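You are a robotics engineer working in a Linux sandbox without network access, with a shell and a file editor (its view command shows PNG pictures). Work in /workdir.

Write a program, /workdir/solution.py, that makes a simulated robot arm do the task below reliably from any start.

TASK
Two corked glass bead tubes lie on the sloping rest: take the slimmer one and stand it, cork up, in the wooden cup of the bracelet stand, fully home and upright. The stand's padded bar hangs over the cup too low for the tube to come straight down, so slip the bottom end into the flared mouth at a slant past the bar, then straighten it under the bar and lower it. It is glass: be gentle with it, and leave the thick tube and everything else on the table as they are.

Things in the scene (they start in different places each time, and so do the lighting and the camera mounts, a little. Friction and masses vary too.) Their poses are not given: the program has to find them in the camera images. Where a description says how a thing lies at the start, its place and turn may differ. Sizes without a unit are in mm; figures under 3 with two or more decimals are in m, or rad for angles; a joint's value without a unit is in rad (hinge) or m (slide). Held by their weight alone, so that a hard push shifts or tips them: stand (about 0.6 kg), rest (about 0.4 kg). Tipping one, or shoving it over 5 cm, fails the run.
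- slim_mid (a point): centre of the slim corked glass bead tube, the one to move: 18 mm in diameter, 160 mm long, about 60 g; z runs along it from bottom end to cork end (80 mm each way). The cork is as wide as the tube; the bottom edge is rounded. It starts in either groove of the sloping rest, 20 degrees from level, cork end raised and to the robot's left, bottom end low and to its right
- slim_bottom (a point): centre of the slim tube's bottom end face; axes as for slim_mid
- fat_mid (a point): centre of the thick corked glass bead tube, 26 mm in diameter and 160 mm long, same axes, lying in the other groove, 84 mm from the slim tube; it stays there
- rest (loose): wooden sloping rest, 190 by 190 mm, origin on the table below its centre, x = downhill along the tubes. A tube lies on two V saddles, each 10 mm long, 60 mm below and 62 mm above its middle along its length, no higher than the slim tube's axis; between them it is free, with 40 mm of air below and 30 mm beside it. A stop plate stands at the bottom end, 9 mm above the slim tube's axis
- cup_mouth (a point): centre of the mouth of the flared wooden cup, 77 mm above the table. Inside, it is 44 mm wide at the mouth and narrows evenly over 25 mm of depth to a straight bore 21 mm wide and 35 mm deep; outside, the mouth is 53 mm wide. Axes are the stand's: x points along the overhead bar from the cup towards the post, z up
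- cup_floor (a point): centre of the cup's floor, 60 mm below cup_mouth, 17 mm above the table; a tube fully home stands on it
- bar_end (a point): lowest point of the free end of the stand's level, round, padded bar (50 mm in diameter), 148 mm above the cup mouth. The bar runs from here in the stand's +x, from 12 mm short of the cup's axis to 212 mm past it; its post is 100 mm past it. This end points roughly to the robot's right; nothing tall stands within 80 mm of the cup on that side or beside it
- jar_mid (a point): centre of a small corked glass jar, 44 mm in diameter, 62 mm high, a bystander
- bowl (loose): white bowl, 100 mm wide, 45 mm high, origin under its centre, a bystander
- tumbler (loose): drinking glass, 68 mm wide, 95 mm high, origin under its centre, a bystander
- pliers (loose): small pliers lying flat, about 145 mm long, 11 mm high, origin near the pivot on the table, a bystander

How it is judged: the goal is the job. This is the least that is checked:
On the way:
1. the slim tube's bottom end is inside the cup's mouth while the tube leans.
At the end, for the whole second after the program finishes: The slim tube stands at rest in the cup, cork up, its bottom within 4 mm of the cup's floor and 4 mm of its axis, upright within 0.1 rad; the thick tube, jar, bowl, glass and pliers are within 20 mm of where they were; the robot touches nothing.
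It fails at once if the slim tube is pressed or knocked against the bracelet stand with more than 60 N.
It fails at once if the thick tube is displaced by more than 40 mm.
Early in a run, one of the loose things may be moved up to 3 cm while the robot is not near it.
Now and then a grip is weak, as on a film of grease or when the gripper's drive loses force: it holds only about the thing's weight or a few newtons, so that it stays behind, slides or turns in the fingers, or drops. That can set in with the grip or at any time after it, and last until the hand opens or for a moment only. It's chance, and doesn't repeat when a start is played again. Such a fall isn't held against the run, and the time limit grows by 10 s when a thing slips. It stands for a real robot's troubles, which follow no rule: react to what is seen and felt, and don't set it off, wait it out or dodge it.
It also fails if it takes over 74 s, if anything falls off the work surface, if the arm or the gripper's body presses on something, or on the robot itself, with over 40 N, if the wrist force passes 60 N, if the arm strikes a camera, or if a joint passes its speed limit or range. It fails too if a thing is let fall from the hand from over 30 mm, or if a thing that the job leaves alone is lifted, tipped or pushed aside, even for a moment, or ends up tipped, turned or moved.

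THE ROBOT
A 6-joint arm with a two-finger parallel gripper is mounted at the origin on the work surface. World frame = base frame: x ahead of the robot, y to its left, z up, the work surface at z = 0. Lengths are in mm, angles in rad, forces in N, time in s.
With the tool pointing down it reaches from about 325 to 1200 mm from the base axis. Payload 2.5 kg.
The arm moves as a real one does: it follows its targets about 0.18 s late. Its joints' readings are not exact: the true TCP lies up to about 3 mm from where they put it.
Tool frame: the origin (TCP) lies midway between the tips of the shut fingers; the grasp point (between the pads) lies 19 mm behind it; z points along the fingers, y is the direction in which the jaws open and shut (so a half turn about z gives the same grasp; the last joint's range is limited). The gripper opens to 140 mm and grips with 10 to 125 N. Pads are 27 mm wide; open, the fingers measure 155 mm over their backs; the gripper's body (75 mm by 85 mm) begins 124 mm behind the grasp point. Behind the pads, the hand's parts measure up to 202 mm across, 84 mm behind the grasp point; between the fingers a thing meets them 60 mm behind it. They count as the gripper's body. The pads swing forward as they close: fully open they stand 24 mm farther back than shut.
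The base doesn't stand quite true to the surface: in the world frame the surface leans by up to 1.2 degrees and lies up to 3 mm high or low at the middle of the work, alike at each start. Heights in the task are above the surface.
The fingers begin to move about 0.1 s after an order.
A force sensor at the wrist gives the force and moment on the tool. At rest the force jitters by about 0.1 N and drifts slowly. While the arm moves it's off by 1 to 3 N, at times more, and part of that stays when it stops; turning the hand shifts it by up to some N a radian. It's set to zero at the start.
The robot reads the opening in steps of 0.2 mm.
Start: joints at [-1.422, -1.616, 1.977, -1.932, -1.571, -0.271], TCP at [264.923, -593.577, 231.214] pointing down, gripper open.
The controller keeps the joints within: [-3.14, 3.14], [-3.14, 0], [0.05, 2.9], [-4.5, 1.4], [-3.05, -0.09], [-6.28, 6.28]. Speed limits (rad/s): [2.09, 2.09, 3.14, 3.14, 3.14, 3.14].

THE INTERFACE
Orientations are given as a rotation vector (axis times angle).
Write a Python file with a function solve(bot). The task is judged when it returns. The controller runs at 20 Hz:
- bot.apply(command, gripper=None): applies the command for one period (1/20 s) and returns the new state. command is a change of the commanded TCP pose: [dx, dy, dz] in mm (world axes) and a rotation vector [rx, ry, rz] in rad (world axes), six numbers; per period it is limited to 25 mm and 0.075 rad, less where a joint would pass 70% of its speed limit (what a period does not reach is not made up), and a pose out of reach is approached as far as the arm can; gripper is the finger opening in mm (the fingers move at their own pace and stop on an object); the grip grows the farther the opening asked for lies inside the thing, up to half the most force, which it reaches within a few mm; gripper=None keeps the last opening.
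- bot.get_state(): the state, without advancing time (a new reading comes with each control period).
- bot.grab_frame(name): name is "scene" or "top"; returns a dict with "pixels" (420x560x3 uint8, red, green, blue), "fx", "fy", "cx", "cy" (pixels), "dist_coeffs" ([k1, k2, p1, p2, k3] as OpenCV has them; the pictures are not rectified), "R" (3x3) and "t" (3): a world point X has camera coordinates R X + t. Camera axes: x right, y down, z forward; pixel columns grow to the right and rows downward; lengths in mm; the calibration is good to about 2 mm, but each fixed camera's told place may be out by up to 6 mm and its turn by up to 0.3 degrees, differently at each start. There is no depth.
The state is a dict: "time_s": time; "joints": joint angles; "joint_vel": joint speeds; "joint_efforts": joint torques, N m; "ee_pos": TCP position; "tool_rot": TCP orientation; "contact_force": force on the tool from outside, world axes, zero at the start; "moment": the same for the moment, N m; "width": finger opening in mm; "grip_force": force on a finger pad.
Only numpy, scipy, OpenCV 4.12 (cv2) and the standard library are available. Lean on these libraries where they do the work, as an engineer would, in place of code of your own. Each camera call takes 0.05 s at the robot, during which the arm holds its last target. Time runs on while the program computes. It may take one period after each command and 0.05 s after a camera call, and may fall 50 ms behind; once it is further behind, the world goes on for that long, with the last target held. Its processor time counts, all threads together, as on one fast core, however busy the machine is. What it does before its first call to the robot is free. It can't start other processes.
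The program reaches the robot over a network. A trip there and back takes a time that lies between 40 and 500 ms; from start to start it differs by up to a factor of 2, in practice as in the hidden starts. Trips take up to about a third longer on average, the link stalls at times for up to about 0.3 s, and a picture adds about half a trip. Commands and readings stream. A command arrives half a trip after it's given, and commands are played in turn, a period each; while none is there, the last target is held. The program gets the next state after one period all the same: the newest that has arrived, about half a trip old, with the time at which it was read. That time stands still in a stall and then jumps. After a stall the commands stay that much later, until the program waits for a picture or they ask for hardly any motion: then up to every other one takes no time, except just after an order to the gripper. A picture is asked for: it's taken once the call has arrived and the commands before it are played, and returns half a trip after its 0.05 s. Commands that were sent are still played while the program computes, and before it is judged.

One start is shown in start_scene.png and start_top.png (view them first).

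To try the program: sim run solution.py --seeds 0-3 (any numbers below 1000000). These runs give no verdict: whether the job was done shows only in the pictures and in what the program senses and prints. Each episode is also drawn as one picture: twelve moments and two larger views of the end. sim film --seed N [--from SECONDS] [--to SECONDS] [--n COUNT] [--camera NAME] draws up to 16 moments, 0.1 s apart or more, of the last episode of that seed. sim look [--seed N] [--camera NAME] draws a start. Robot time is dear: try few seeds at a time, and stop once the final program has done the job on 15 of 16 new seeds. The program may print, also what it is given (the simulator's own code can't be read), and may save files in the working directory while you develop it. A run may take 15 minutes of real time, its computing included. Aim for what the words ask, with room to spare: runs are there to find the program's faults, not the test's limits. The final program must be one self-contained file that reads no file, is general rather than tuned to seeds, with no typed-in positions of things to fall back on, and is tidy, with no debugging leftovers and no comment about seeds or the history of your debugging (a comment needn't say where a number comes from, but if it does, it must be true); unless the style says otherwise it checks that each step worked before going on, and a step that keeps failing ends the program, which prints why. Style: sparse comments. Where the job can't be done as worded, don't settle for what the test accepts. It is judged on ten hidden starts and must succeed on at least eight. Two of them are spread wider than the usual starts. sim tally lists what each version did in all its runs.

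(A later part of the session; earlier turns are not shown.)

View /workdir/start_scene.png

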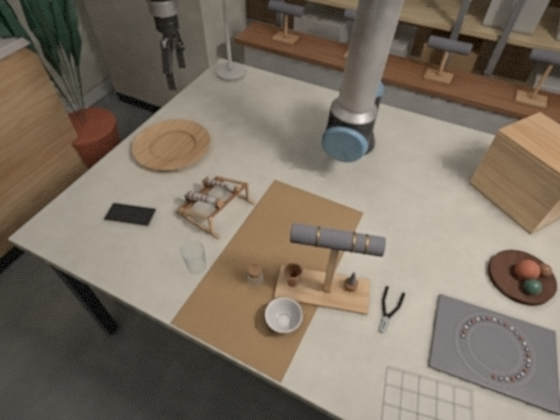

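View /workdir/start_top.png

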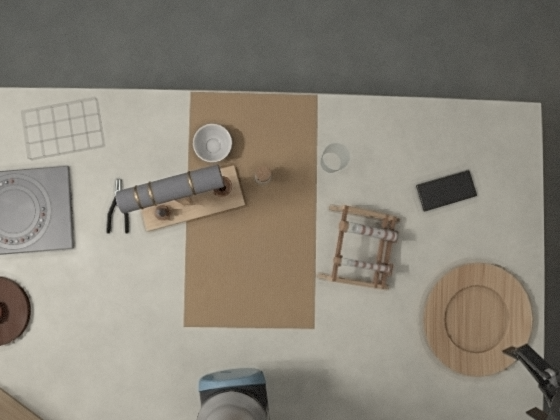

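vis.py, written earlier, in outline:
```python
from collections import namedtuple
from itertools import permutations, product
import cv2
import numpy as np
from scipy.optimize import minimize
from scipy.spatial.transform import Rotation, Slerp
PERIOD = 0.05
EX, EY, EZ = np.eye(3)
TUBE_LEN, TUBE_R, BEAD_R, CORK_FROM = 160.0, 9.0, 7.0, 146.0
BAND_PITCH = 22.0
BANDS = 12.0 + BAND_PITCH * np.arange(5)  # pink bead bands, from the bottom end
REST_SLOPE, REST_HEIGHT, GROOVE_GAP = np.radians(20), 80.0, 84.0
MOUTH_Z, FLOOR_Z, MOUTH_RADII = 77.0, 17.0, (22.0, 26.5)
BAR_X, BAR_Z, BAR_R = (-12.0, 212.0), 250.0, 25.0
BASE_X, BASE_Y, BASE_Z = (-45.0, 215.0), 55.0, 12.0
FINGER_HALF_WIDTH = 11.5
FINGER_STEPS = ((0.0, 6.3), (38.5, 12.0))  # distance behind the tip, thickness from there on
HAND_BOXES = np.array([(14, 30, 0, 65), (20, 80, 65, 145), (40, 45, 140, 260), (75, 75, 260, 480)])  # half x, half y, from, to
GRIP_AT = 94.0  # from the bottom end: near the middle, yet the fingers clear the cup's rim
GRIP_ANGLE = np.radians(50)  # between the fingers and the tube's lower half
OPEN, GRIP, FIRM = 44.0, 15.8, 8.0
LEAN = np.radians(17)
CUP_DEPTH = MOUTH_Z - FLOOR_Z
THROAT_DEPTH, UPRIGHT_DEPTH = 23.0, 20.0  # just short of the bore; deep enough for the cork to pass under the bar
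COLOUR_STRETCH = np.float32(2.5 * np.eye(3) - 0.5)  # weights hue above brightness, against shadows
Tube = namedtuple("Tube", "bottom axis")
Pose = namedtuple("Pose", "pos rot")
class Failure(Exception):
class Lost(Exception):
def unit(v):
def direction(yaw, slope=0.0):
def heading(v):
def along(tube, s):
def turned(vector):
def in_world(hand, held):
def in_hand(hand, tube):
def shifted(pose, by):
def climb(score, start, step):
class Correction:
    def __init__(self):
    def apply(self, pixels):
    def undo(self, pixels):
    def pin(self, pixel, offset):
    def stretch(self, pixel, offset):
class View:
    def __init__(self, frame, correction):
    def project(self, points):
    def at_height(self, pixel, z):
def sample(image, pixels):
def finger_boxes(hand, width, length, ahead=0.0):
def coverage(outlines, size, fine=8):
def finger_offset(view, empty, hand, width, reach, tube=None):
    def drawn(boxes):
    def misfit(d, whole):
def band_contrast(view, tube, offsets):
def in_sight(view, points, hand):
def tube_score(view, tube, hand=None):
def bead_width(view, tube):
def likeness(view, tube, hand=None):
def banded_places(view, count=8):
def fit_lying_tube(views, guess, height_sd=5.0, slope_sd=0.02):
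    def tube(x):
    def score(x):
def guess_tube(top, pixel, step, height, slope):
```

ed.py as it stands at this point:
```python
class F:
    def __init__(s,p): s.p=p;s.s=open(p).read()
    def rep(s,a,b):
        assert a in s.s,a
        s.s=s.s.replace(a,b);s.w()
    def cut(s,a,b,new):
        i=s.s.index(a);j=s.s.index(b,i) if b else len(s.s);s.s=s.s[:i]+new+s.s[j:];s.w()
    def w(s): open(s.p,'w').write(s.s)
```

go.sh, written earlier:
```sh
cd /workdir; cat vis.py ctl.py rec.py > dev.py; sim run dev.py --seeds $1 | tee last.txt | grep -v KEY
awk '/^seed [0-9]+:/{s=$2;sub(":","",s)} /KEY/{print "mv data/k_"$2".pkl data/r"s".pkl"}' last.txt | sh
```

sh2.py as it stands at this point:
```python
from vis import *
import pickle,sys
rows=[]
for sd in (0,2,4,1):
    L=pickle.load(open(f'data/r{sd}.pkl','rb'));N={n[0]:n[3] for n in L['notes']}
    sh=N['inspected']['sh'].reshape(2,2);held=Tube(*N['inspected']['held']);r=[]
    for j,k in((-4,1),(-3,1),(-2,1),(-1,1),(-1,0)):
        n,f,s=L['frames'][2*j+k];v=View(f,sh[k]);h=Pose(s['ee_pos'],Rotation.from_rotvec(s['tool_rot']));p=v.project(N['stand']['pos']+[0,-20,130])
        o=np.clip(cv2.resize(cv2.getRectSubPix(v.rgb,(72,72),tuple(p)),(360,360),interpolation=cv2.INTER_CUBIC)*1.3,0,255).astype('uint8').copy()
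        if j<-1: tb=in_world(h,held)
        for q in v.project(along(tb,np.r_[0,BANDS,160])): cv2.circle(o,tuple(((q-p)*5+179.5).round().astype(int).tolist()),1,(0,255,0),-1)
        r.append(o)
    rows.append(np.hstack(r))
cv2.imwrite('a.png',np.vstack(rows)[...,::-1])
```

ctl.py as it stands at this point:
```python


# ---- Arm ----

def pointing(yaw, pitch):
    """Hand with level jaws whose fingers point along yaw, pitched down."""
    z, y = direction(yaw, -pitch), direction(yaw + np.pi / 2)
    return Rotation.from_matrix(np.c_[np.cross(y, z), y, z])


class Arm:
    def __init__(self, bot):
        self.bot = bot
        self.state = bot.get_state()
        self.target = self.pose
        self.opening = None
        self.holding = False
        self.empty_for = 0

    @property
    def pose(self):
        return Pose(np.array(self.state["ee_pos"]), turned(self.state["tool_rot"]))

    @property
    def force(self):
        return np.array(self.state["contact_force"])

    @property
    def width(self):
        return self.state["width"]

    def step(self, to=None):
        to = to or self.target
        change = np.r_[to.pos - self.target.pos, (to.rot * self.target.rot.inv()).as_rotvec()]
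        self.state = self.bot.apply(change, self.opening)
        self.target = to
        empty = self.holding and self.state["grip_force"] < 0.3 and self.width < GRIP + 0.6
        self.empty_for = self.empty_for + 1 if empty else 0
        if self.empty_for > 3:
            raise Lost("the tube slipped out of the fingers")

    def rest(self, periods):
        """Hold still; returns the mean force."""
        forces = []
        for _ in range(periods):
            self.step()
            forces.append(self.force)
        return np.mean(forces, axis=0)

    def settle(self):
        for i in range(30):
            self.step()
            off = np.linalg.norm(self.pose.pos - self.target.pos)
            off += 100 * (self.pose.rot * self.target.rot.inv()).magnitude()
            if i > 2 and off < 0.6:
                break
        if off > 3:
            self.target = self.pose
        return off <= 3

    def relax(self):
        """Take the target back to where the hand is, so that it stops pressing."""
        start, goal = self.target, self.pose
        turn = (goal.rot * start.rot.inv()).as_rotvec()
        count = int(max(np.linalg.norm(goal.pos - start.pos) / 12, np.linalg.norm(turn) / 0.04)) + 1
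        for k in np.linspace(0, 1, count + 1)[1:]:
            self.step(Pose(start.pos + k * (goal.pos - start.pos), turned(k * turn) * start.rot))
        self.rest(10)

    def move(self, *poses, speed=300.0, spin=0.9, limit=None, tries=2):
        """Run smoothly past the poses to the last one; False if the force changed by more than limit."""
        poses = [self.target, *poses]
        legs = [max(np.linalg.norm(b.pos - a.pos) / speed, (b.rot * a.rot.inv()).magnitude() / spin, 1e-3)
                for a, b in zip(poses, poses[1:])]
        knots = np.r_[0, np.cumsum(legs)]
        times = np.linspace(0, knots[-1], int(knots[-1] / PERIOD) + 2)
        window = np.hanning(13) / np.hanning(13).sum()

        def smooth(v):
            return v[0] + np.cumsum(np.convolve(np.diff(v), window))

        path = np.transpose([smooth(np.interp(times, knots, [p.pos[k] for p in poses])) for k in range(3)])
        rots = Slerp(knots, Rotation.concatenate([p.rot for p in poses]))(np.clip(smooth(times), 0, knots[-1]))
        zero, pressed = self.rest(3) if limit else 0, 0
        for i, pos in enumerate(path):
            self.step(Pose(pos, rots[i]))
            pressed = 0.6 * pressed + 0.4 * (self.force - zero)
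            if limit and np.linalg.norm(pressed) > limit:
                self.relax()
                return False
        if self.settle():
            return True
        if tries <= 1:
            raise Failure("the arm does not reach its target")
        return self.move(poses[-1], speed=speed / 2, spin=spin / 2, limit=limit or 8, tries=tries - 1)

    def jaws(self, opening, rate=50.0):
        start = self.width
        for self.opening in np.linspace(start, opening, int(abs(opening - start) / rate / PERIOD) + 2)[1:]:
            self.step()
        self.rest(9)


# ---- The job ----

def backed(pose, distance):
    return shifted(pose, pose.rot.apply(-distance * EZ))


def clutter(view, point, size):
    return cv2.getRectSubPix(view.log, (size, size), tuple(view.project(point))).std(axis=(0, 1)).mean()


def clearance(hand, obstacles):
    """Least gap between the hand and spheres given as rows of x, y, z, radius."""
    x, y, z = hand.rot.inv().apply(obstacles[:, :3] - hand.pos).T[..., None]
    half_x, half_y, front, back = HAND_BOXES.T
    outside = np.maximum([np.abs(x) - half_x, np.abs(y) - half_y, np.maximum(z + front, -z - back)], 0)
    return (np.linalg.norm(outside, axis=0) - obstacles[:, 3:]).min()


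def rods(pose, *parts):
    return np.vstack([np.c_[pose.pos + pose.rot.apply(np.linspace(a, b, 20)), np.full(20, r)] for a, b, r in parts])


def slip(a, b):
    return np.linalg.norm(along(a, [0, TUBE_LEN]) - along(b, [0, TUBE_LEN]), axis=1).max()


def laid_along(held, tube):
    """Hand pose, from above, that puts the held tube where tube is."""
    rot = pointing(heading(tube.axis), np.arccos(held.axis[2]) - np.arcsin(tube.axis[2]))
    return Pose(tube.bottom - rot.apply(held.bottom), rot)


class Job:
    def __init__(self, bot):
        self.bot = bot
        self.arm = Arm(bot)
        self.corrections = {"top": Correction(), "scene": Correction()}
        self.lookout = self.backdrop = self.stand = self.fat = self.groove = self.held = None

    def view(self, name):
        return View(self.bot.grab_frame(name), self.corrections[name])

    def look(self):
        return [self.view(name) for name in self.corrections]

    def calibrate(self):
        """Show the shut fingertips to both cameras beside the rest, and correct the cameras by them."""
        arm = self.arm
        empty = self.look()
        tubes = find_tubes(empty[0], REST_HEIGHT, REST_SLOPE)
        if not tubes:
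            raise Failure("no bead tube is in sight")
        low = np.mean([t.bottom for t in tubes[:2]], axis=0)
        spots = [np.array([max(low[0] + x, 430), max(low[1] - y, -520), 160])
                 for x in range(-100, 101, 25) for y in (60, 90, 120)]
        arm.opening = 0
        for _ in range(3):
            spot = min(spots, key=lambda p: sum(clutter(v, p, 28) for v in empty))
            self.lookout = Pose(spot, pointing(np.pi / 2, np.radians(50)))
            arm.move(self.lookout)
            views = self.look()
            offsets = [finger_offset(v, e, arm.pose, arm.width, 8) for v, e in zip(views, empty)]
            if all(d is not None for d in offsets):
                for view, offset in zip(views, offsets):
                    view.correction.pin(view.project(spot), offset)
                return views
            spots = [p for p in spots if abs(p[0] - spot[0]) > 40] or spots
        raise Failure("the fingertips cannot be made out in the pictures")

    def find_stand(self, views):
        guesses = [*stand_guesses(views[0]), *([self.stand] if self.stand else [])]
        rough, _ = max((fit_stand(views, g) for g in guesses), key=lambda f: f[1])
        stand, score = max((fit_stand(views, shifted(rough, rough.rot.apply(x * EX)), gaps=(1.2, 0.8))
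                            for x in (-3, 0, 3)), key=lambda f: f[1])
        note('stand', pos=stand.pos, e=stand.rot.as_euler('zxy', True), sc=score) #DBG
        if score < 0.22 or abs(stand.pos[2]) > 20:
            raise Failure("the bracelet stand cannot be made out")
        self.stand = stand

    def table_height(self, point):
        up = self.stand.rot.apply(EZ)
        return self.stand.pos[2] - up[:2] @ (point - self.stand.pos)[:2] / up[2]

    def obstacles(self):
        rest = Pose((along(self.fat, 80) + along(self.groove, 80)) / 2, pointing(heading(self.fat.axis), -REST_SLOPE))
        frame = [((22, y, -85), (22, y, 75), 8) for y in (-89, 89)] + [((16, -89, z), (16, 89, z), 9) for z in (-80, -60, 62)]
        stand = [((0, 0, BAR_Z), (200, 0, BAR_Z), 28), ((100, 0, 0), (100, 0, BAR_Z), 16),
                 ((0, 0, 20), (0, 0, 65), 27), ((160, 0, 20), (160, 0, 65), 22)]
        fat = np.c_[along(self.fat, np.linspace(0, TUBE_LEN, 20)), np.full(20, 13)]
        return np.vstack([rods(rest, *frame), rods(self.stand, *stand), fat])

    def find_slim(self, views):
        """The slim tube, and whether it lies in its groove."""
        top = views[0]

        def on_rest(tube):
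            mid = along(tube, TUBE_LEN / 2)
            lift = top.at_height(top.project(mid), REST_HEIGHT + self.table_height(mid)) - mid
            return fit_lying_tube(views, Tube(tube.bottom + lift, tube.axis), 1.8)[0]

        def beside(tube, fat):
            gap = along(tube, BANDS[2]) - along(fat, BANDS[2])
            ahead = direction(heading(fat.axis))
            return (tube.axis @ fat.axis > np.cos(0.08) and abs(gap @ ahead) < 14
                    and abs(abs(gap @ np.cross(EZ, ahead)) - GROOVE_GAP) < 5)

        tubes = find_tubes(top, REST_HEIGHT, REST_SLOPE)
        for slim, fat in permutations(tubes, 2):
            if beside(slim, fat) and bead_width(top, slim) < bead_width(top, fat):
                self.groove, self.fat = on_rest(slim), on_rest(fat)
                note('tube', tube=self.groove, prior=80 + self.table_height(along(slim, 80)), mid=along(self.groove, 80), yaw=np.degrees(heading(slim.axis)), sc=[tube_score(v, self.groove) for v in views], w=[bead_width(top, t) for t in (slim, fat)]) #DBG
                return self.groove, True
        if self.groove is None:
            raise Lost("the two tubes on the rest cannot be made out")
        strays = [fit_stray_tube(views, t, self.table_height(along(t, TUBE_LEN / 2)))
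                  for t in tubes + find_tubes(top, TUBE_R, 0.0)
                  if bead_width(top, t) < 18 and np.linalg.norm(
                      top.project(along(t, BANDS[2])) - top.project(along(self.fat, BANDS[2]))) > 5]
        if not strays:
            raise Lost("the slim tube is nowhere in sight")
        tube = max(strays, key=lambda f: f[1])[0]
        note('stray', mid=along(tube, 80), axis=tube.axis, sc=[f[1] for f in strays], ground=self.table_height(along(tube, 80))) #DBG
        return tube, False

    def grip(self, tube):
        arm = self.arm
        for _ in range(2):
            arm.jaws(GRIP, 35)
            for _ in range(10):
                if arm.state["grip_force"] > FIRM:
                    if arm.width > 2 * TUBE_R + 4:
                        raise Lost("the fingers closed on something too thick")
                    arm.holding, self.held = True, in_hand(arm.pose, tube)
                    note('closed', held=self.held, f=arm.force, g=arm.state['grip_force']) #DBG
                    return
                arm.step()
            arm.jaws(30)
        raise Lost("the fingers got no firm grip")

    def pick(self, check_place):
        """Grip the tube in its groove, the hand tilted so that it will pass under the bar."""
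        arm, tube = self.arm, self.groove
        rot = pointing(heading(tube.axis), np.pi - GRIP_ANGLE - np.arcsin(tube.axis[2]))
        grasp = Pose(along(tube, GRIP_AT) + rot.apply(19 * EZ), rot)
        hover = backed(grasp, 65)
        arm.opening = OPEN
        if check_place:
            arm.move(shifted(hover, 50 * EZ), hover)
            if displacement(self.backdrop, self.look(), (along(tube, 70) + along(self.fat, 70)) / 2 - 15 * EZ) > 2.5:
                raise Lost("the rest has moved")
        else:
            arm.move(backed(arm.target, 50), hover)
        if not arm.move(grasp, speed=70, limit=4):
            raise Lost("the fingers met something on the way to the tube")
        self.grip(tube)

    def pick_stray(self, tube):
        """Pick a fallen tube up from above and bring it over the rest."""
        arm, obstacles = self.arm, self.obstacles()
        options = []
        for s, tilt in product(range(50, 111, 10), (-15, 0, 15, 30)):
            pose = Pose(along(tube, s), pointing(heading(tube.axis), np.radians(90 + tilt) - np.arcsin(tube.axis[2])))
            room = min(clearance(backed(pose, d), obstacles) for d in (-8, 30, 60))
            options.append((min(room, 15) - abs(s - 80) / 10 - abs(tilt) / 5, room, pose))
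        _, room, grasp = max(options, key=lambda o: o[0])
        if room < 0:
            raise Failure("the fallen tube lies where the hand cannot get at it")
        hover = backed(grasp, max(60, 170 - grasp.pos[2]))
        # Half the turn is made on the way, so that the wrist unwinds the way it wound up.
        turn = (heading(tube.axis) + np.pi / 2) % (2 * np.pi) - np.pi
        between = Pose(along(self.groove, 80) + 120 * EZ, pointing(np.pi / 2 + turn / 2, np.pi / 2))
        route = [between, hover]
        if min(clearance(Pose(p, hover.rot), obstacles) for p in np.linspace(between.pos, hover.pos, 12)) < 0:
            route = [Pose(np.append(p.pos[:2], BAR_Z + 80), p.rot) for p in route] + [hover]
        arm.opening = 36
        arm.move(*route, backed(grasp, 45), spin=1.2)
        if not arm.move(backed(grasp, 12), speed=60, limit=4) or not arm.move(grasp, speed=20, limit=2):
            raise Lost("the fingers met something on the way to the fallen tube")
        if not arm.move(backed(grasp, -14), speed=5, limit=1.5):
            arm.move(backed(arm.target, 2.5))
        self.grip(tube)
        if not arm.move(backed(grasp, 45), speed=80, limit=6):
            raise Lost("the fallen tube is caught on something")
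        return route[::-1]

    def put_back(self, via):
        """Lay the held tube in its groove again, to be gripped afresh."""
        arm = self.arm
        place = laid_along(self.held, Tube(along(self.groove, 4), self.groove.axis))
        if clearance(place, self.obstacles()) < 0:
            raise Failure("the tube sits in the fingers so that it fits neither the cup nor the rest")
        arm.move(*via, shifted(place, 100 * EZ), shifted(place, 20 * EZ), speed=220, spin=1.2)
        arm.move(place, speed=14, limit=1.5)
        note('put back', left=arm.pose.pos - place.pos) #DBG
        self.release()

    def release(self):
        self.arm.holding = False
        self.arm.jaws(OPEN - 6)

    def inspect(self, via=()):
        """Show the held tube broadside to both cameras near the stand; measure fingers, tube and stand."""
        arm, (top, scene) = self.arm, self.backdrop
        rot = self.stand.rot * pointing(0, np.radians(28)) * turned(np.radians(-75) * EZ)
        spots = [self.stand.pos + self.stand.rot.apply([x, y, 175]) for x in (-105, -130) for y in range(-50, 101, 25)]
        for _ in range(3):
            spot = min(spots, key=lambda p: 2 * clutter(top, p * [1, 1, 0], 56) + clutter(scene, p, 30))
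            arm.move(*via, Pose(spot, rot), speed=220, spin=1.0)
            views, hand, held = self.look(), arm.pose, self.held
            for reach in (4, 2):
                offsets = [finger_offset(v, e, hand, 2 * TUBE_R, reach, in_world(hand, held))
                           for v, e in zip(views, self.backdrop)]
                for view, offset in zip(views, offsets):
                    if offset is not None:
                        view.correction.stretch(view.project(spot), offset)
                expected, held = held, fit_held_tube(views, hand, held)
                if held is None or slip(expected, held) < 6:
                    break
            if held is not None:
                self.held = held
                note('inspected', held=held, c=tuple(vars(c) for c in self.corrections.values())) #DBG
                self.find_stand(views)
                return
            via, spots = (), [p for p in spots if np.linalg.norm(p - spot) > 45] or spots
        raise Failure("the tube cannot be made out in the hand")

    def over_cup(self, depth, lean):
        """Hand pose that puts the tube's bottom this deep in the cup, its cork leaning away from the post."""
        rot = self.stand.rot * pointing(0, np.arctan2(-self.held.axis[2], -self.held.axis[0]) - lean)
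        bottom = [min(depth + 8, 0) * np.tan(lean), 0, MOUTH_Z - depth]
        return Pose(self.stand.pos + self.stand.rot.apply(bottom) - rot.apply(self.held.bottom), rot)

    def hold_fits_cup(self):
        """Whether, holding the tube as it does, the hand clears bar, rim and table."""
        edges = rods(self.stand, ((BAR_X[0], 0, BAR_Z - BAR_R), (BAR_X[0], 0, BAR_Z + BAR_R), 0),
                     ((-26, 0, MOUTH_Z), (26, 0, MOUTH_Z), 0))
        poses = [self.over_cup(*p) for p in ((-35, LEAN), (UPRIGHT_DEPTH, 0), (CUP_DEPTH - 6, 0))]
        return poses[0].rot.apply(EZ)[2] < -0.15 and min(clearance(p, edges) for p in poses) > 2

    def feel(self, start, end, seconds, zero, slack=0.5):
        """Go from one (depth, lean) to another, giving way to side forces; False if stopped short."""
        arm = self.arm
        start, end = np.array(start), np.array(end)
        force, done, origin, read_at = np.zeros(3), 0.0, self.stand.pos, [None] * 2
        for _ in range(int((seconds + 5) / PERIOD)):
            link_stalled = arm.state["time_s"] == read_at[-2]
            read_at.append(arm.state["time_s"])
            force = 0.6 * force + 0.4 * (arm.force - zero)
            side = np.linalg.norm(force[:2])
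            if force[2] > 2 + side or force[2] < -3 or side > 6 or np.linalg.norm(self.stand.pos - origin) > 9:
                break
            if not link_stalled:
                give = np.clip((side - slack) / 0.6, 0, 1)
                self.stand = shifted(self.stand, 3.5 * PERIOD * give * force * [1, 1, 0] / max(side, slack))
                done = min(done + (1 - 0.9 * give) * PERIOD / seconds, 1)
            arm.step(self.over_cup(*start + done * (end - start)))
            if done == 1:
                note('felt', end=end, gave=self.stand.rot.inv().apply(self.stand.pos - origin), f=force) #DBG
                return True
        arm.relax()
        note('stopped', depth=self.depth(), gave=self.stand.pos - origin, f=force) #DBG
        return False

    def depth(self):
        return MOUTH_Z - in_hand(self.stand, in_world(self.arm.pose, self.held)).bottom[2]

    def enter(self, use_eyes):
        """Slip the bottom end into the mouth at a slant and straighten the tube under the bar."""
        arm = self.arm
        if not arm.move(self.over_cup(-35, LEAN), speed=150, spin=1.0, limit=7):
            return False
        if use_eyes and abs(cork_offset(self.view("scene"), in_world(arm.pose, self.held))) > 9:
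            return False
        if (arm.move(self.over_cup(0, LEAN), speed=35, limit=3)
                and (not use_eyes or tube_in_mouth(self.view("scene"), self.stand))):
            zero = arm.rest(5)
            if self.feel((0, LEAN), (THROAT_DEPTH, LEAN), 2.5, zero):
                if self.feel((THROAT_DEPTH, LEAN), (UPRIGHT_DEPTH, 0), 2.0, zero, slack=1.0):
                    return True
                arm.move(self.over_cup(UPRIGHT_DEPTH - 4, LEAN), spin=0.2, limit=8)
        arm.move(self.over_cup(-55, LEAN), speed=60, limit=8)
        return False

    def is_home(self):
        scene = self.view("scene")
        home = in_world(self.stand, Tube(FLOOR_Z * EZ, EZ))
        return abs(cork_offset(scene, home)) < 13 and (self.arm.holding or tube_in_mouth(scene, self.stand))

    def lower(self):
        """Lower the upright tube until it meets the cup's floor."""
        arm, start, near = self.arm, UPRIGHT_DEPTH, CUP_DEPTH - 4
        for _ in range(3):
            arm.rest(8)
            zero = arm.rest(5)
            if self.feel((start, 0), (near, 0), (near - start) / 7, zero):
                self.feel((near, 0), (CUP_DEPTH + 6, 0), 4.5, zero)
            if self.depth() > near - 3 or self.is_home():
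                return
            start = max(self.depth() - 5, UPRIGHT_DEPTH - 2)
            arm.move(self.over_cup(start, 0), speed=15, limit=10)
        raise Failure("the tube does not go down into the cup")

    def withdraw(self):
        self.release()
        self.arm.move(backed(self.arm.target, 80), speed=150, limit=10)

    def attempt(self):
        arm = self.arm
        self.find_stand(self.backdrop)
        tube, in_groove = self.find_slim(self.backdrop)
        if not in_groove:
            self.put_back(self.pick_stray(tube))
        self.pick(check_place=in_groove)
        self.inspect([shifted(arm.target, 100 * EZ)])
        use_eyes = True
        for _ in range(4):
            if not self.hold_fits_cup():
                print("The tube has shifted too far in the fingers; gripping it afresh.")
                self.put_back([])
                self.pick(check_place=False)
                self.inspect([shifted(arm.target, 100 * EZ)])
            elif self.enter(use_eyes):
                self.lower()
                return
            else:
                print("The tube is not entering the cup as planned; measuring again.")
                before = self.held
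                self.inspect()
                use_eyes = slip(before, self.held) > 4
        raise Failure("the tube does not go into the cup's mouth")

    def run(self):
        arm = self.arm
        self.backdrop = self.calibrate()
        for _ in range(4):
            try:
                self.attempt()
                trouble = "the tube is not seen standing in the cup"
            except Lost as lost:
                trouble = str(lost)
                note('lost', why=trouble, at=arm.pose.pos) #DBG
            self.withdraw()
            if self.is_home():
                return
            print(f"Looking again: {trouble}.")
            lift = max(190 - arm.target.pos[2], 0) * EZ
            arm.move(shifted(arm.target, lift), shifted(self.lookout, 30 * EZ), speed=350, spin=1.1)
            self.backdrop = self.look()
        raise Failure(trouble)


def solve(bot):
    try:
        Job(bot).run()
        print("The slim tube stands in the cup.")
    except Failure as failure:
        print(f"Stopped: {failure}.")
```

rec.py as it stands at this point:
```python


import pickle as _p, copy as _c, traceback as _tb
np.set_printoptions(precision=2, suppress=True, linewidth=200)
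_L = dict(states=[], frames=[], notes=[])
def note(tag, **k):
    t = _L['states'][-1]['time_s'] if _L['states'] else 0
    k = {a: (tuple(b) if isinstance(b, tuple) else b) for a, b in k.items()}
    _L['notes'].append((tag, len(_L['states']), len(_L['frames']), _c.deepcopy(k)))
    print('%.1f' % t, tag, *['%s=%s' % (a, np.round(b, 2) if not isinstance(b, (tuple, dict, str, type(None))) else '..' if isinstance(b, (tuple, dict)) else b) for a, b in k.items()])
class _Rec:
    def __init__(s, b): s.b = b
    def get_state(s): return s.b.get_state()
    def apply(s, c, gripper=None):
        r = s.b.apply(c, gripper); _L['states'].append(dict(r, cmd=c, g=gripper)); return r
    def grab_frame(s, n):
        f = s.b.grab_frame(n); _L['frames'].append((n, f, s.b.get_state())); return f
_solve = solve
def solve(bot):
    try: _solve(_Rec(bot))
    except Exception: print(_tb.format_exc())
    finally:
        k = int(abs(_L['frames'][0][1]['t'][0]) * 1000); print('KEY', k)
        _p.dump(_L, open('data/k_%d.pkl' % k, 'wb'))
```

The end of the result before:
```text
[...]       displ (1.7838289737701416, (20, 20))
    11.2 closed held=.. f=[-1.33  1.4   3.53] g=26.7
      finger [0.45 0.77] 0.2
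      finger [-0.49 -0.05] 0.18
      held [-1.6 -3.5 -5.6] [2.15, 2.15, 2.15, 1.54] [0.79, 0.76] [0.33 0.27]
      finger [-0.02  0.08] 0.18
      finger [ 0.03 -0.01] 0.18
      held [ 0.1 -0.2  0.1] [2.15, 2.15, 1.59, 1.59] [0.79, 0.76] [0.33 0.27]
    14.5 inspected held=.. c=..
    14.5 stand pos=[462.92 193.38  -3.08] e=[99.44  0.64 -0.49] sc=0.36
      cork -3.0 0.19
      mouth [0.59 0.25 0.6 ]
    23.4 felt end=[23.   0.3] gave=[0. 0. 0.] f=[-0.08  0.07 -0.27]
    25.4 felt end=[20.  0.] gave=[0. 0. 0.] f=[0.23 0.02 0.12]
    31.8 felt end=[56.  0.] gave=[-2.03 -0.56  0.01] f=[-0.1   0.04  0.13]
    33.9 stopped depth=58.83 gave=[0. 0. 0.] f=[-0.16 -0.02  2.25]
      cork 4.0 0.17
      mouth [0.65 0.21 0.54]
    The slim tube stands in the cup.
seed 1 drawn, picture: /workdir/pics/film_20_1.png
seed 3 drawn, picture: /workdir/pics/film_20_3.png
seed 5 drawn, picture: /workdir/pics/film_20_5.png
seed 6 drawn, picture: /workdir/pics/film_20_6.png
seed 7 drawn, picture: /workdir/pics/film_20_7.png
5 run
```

```bash
cd /workdir; export OMP_NUM_THREADS=1; cat > chk.py <<'E'
from vis import *
import pickle,sys
np.set_printoptions(precision=2,suppress=True,linewidth=170)
ims=[]
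for sd in sys.argv[1:]:
    L=pickle.load(open(f'data/r{sd}.pkl','rb'));N={n[0]:n for n in L['notes']};Fr=L['frames']
    if 'stopped' not in N: print(sd,'no insertion');continue
    C={}
    for n,d in zip(('top','scene'),N['inspected'][3]['c']): C[n]=Correction();vars(C[n]).update(d)
    V=lambda i:View(Fr[i][1],C[Fr[i][0]]);H=lambda i:Pose(Fr[i][2]['ee_pos'],turned(Fr[i][2]['tool_rot']))
    held=Tube(*N['inspected'][3]['held']);st=Pose(N['stand'][3]['pos'],Rotation.from_euler('zxy',N['stand'][3]['e'],True));j=N['inspected'][2]
    d=np.arange(-16,16.1,.25);o=[]
    for i,ss in((j,[20,30,40]),(j+1,[0,5,10]),(j+1,[120,126,132])):
        v=V(i);t=in_world(H(i),held);ac=unit(np.cross(t.axis,v.eye-t.bottom))
        w=-sample(v.warmth if ss[0]<100 else -v.paleness,v.project(along(t,ss)[:,None]+d[:,None]*ac)).mean(0);g=np.gradient(cv2.GaussianBlur(w[None],(0,0),4)[0])
        o.append((d[:64][g[:64].argmax()]+d[64:][g[64:].argmin()])/2)
    def mv(a,b,P,sz):
        p=tuple(a.project(P));A,B=(cv2.getRectSubPix(v.warmth,sz,p) for v in(a,b));M=np.eye(2,3,dtype='float32')
        return cv2.findTransformECC(A,B,M,cv2.MOTION_TRANSLATION)[1][:,2]*np.linalg.norm(a.eye-P)/a.focal[0]
    S=L['states'];f=np.array([s['contact_force'] for s in S]);k=[n[1] for n in L['notes'] if n[0]=='felt'][-2:]
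    q=f[k[0]+10:k[1]]-f[k[0]+8:k[0]+13].mean(0)
    print(sd,'tube vs model',np.array(o),'stand moved',mv(V(j-1),V(-1),st.pos+st.rot.apply([170,0,20]),(50,50)),'peak side/up',np.linalg.norm(q[:,:2],axis=1).max().round(1),q[:,2].max().round(1),'held',held.bottom,np.degrees(np.arccos(-held.axis[2])).round(1))
    v=V(-1);ims.append(cv2.putText(np.clip(cv2.resize(cv2.getRectSubPix(v.rgb,(60,72),tuple(v.project(st.pos+110*EZ))),(300,360),interpolation=cv2.INTER_CUBIC)*1.3,0,255).astype('uint8'),sd,(5,25),0,.8,(255,0,0),2))
while len(ims)%6:ims.append(ims[0]*0)
cv2.imwrite('a.png',np.vstack([np.hstack(ims[i:i+6]) for i in range(0,len(ims),6)])[...,::-1])
E
python3 chk.py 1 3 5 6 7
```

```text
1 tube vs model [ 0.75  1.62 -1.25] stand moved [-0.08 -0.01] peak side/up 1.5 1.2 held [74.47 -0.   24.2 ] 50.4
3 tube vs model [ 2.    0.88 -0.38] stand moved [-0.06  0.06] peak side/up 0.7 0.6 held [73.56  0.   37.55] 49.5
5 tube vs model [ 0.25 -1.   -3.12] stand moved [0.06 0.01] peak side/up 1.3 1.1 held [73.19 -0.   40.8 ] 51.0
6 tube vs model [2.5  2.12 3.  ] stand moved [0.58 0.05] peak side/up 1.9 3.6 held [74.11  0.   37.24] 50.3
7 tube vs model [ 4.    0.25 -0.62] stand moved [ 0.21 -0.06] peak side/up 2.2 3.3 held [69.77  0.   46.34] 44.8
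```

```bash
cd /workdir; python3 - <<'E'
from ed import F
c=F('ctl.py')
c.cut("    def table_height","    def obstacles",'''    def table_height(self, point):
        """The table leans as the stand does, and is near zero height in the middle of the work."""
        up = self.stand.rot.apply(EZ)
        middle = (2 * self.stand.pos + self.lookout.pos) / 3
        return -up[:2] @ (point - middle)[:2] / up[2]

''')
c.rep("REST_HEIGHT + self.table_height(mid)","REST_HEIGHT + self.table_height(mid)")
c.rep('''        if not arm.move(backed(grasp, -14), speed=5, limit=1.5):
''','''        if not arm.move(backed(grasp, -15), speed=5, limit=1.5):
''')
c.rep('''        note('stray',''','''        mid = along(tube, TUBE_LEN / 2)
        lying = self.table_height(mid) + TUBE_R
        x, y, _ = in_hand(self.stand, Tube(along(tube, np.linspace(0, TUBE_LEN, 9)), tube.axis)).bottom.T
        if mid[2] < lying + 22 and not np.any((x > BASE_X[0]) & (x < BASE_X[1]) & (abs(y) < BASE_Y)):
            ends = top.project(along(tube, BANDS[[1, 3]]))
            tube = guess_tube(top, ends.mean(0), (ends[1] - ends[0]) / 2, lying, 0.0)
        note('stray',''')
r=F('rec.py')
r.rep("        r = s.b.apply(","""        k = [n[1] for n in _L['notes'] if n[0] == FAULT[0]]
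        if k and 0 <= len(_L['states']) - k[0] - FAULT[1] < FAULT[2]: gripper = FAULT[3]
        r = s.b.apply(""")
g=F('go.sh');g.rep("> dev.py;",'> dev.py; echo "FAULT=${2:-[None]}" >> dev.py;');g.rep("grep -v KEY","grep -Ev 'KEY|${3:-zzzz}'".replace("'",'"'))
E
Q='finger|felt'; bash go.sh 8 "('closed',6,10,24)" "$Q"; bash go.sh 9-10 "('closed',40,10,24)" "$Q"; bash go.sh 11 "('felt',5,10,19)" "$Q"
```

```text
seed 8: ran (68.97 s, 4.65 s of it while the program computed)
  peaks (forces smoothed over 0.04 s; joint_speed as a share of its limit): {'wrist_N': 12.23, 'joint_speed': 0.39}
  printed:
    3.9 stand pos=[462.85 172.98  -7.23] e=[118.58   0.34  -0.61] sc=0.4
    3.9 tube tube=.. prior=80.52 mid=[ 679.61 -168.4    78.66] yaw=74.45 sc=[0.61 0.13] w=[13.5 24. ]
      displ (0.868878185749054, (20, 20))
    11.5 closed held=.. f=[-0.43  1.08  2.02] g=25.32
      cork -36.0 0.02
    17.4 stand pos=[462.9  173.02  -7.15] e=[118.62   0.3   -0.65] sc=0.4
    17.4 stray mid=[ 678.51 -169.04   74.31] axis=[0.26 0.9  0.34] sc=[2.31 2.32] ground=0.73
    30.0 closed held=.. f=[-0.55  0.1   1.24] g=23.32
    36.3 put back left=[-0.05  0.03  0.07]
    42.3 closed held=.. f=[-0.94  0.83  1.31] g=25.24
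      held [ 2.7 -3.2  0.6] [1.82, 1.84, 1.74, 1.45] [0.78, 0.53] [0.38 0.15]
    46.2 inspected held=.. c=..
    46.2 stand pos=[461.86 172.46  -5.02] e=[118.68   0.53  -0.44] sc=0.4
      cork 0.0 0.25
      mouth [0.55 0.23 0.48]
    64.9 stopped depth=57.64 gave=[0. 0. 0.] f=[-0.15 -0.12  2.51]
      cork 5.0 0.23
      mouth [0.57 0.23 0.43]
    The slim tube stands in the cup.
seed 8 drawn, picture: /workdir/pics/film_21_8.png
1 run
seed 9: ran (72.89 s, 3.4 s of it while the program computed)
  peaks (forces smoothed over 0.04 s; joint_speed as a share of its limit): {'wrist_N': 41.85, 'joint_speed': 0.32}
  printed:
    2.8 stand pos=[626.97 214.28   3.71] e=[118.04   0.96  -0.74] sc=0.42
    2.8 tube tube=.. prior=74.66 mid=[ 523.33 -263.76   75.59] yaw=92.88 sc=[0.59 0.25] w=[13. 21.]
      displ (1.317516803741455, (20, 20))
    10.1 closed held=.. f=[-0.71  0.75  2.41] g=25.17
      cork 15.0 0.0
    18.4 stand pos=[627.23 214.27   3.92] e=[118.09   1.02  -0.73] sc=0.43
    18.4 stray mid=[603.06  89.56  10.64] axis=[-0.87  0.49  0.  ] sc=[2.91 2.92] ground=1.65
    32.0 closed held=.. f=[-0.65  0.29  1.61] g=19.39
    40.3 put back left=[ 0.03 -0.14  3.44]
    46.3 closed held=.. f=[ 0.32 -0.28  0.06] g=25.04
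      held [ 3.  -1.7  0.4] [2.33, 2.34, 1.67, 1.63] [0.83, 0.82] [0.34 0.35]
    49.9 inspected held=.. c=..
    49.9 stand pos=[627.51 216.36  -0.59] e=[118.14   0.89  -0.89] sc=0.44
      cork -2.0 0.31
      mouth [0.56 0.19 0.79]
    68.7 stopped depth=58.23 gave=[-0.01 -0.08  0.  ] f=[-0.34 -0.43  3.  ]
      cork 5.0 0.28
      mouth [0.62 0.18 0.62]
    The slim tube stands in the cup.
seed 10: stopped at 84.00 s: out of time (84.0 s, 6.38 s of it while the program computed)
  peaks (forces smoothed over 0.04 s; joint_speed as a share of its limit): {'wrist_N': 33.59, 'joint_speed': 0.37}
  printed:
    3.1 stand pos=[562.07 118.54  -3.8 ] e=[105.04   0.5   -0.46] sc=0.38
    3.1 tube tube=.. prior=78.66 mid=[ 551.58 -217.03   76.86] yaw=90.03 sc=[0.59 0.22] w=[13.5 20.5]
      displ (1.3565664291381836, (20, 20))
    10.8 closed held=.. f=[0.19 1.3  1.99] g=25.01
      cork -20.0 0.01
    19.1 stand pos=[568.6   98.61  -3.83] e=[104.96   0.58  -0.46] sc=0.37
    19.1 stray mid=[560.09  15.81   9.96] axis=[-0.92  0.4   0.  ] sc=[2.86 2.85] ground=0.96
    32.5 closed held=.. f=[-0.24 -0.45  1.32] g=18.7
      cork -27.0 0.01
    38.8 stand pos=[568.56  98.59  -4.02] e=[104.97   0.62  -0.43] sc=0.37
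    38.8 stray mid=[567.76  11.52  10.04] axis=[-0.91  0.41  0.  ] sc=[2.86 2.86] ground=1.04
    52.1 closed held=.. f=[-0.71 -0.39  2.46] g=18.7
    59.8 put back left=[ 0.03 -0.12  3.09]
    66.1 closed held=.. f=[ 0.83 -0.    0.4 ] g=24.95
      held [ 2.7 -1.7  0.3] [2.16, 2.16, 1.64, 1.63] [0.81, 0.65] [0.36 0.34]
    69.6 inspected held=.. c=..
    69.6 stand pos=[568.58 101.12  -5.42] e=[104.73   0.47  -0.62] sc=0.36
      cork -3.0 0.23
      mouth [0.44 0.21 0.61]
seed 9 drawn, picture: /workdir/pics/film_23_9.png
seed 10 drawn, picture: /workdir/pics/film_23_10.png
2 run
seed 11: ran (38.34 s, 2.62 s of it while the program computed)
  peaks (forces smoothed over 0.04 s; joint_speed as a share of its limit): {'wrist_N': 22.19, 'joint_speed': 0.4}
  printed:
    3.1 stand pos=[475.69  33.8   -5.67] e=[92.73  0.56 -0.94] sc=0.46
    3.1 tube tube=.. prior=77.33 mid=[ 366.02 -246.3    74.56] yaw=56.91 sc=[ 0.57 -0.  ] w=[12.5 21.5]
      displ (1.5838630199432373, (20, 20))
    11.4 closed held=.. f=[-0.27  2.04  4.21] g=25.08
      held [-0.2  0.9 -0. ] [1.74, 1.74, 1.72, 1.55] [0.73, 0.53] [0.35 0.14]
    15.3 inspected held=.. c=..
    15.3 stand pos=[467.94  60.64  -5.01] e=[92.75  0.46 -0.87] sc=0.45
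      cork 2.0 0.3
      mouth [0.78 0.23 0.68]
    28.8 stopped depth=20.58 gave=[0. 0. 0.] f=[-0.21  0.51  4.78]
      cork -36.0 0.35
    32.1 stopped depth=19.81 gave=[0. 0. 0.] f=[-0.05  0.06  2.3 ]
      cork -35.0 0.31
    35.4 stopped depth=20.16 gave=[0. 0. 0.] f=[-0.21  0.16  2.56]
      cork -36.0 0.32
    Stopped: the tube does not go down into the cup.
seed 11 drawn, picture: /workdir/pics/film_24_11.png
1 run
```

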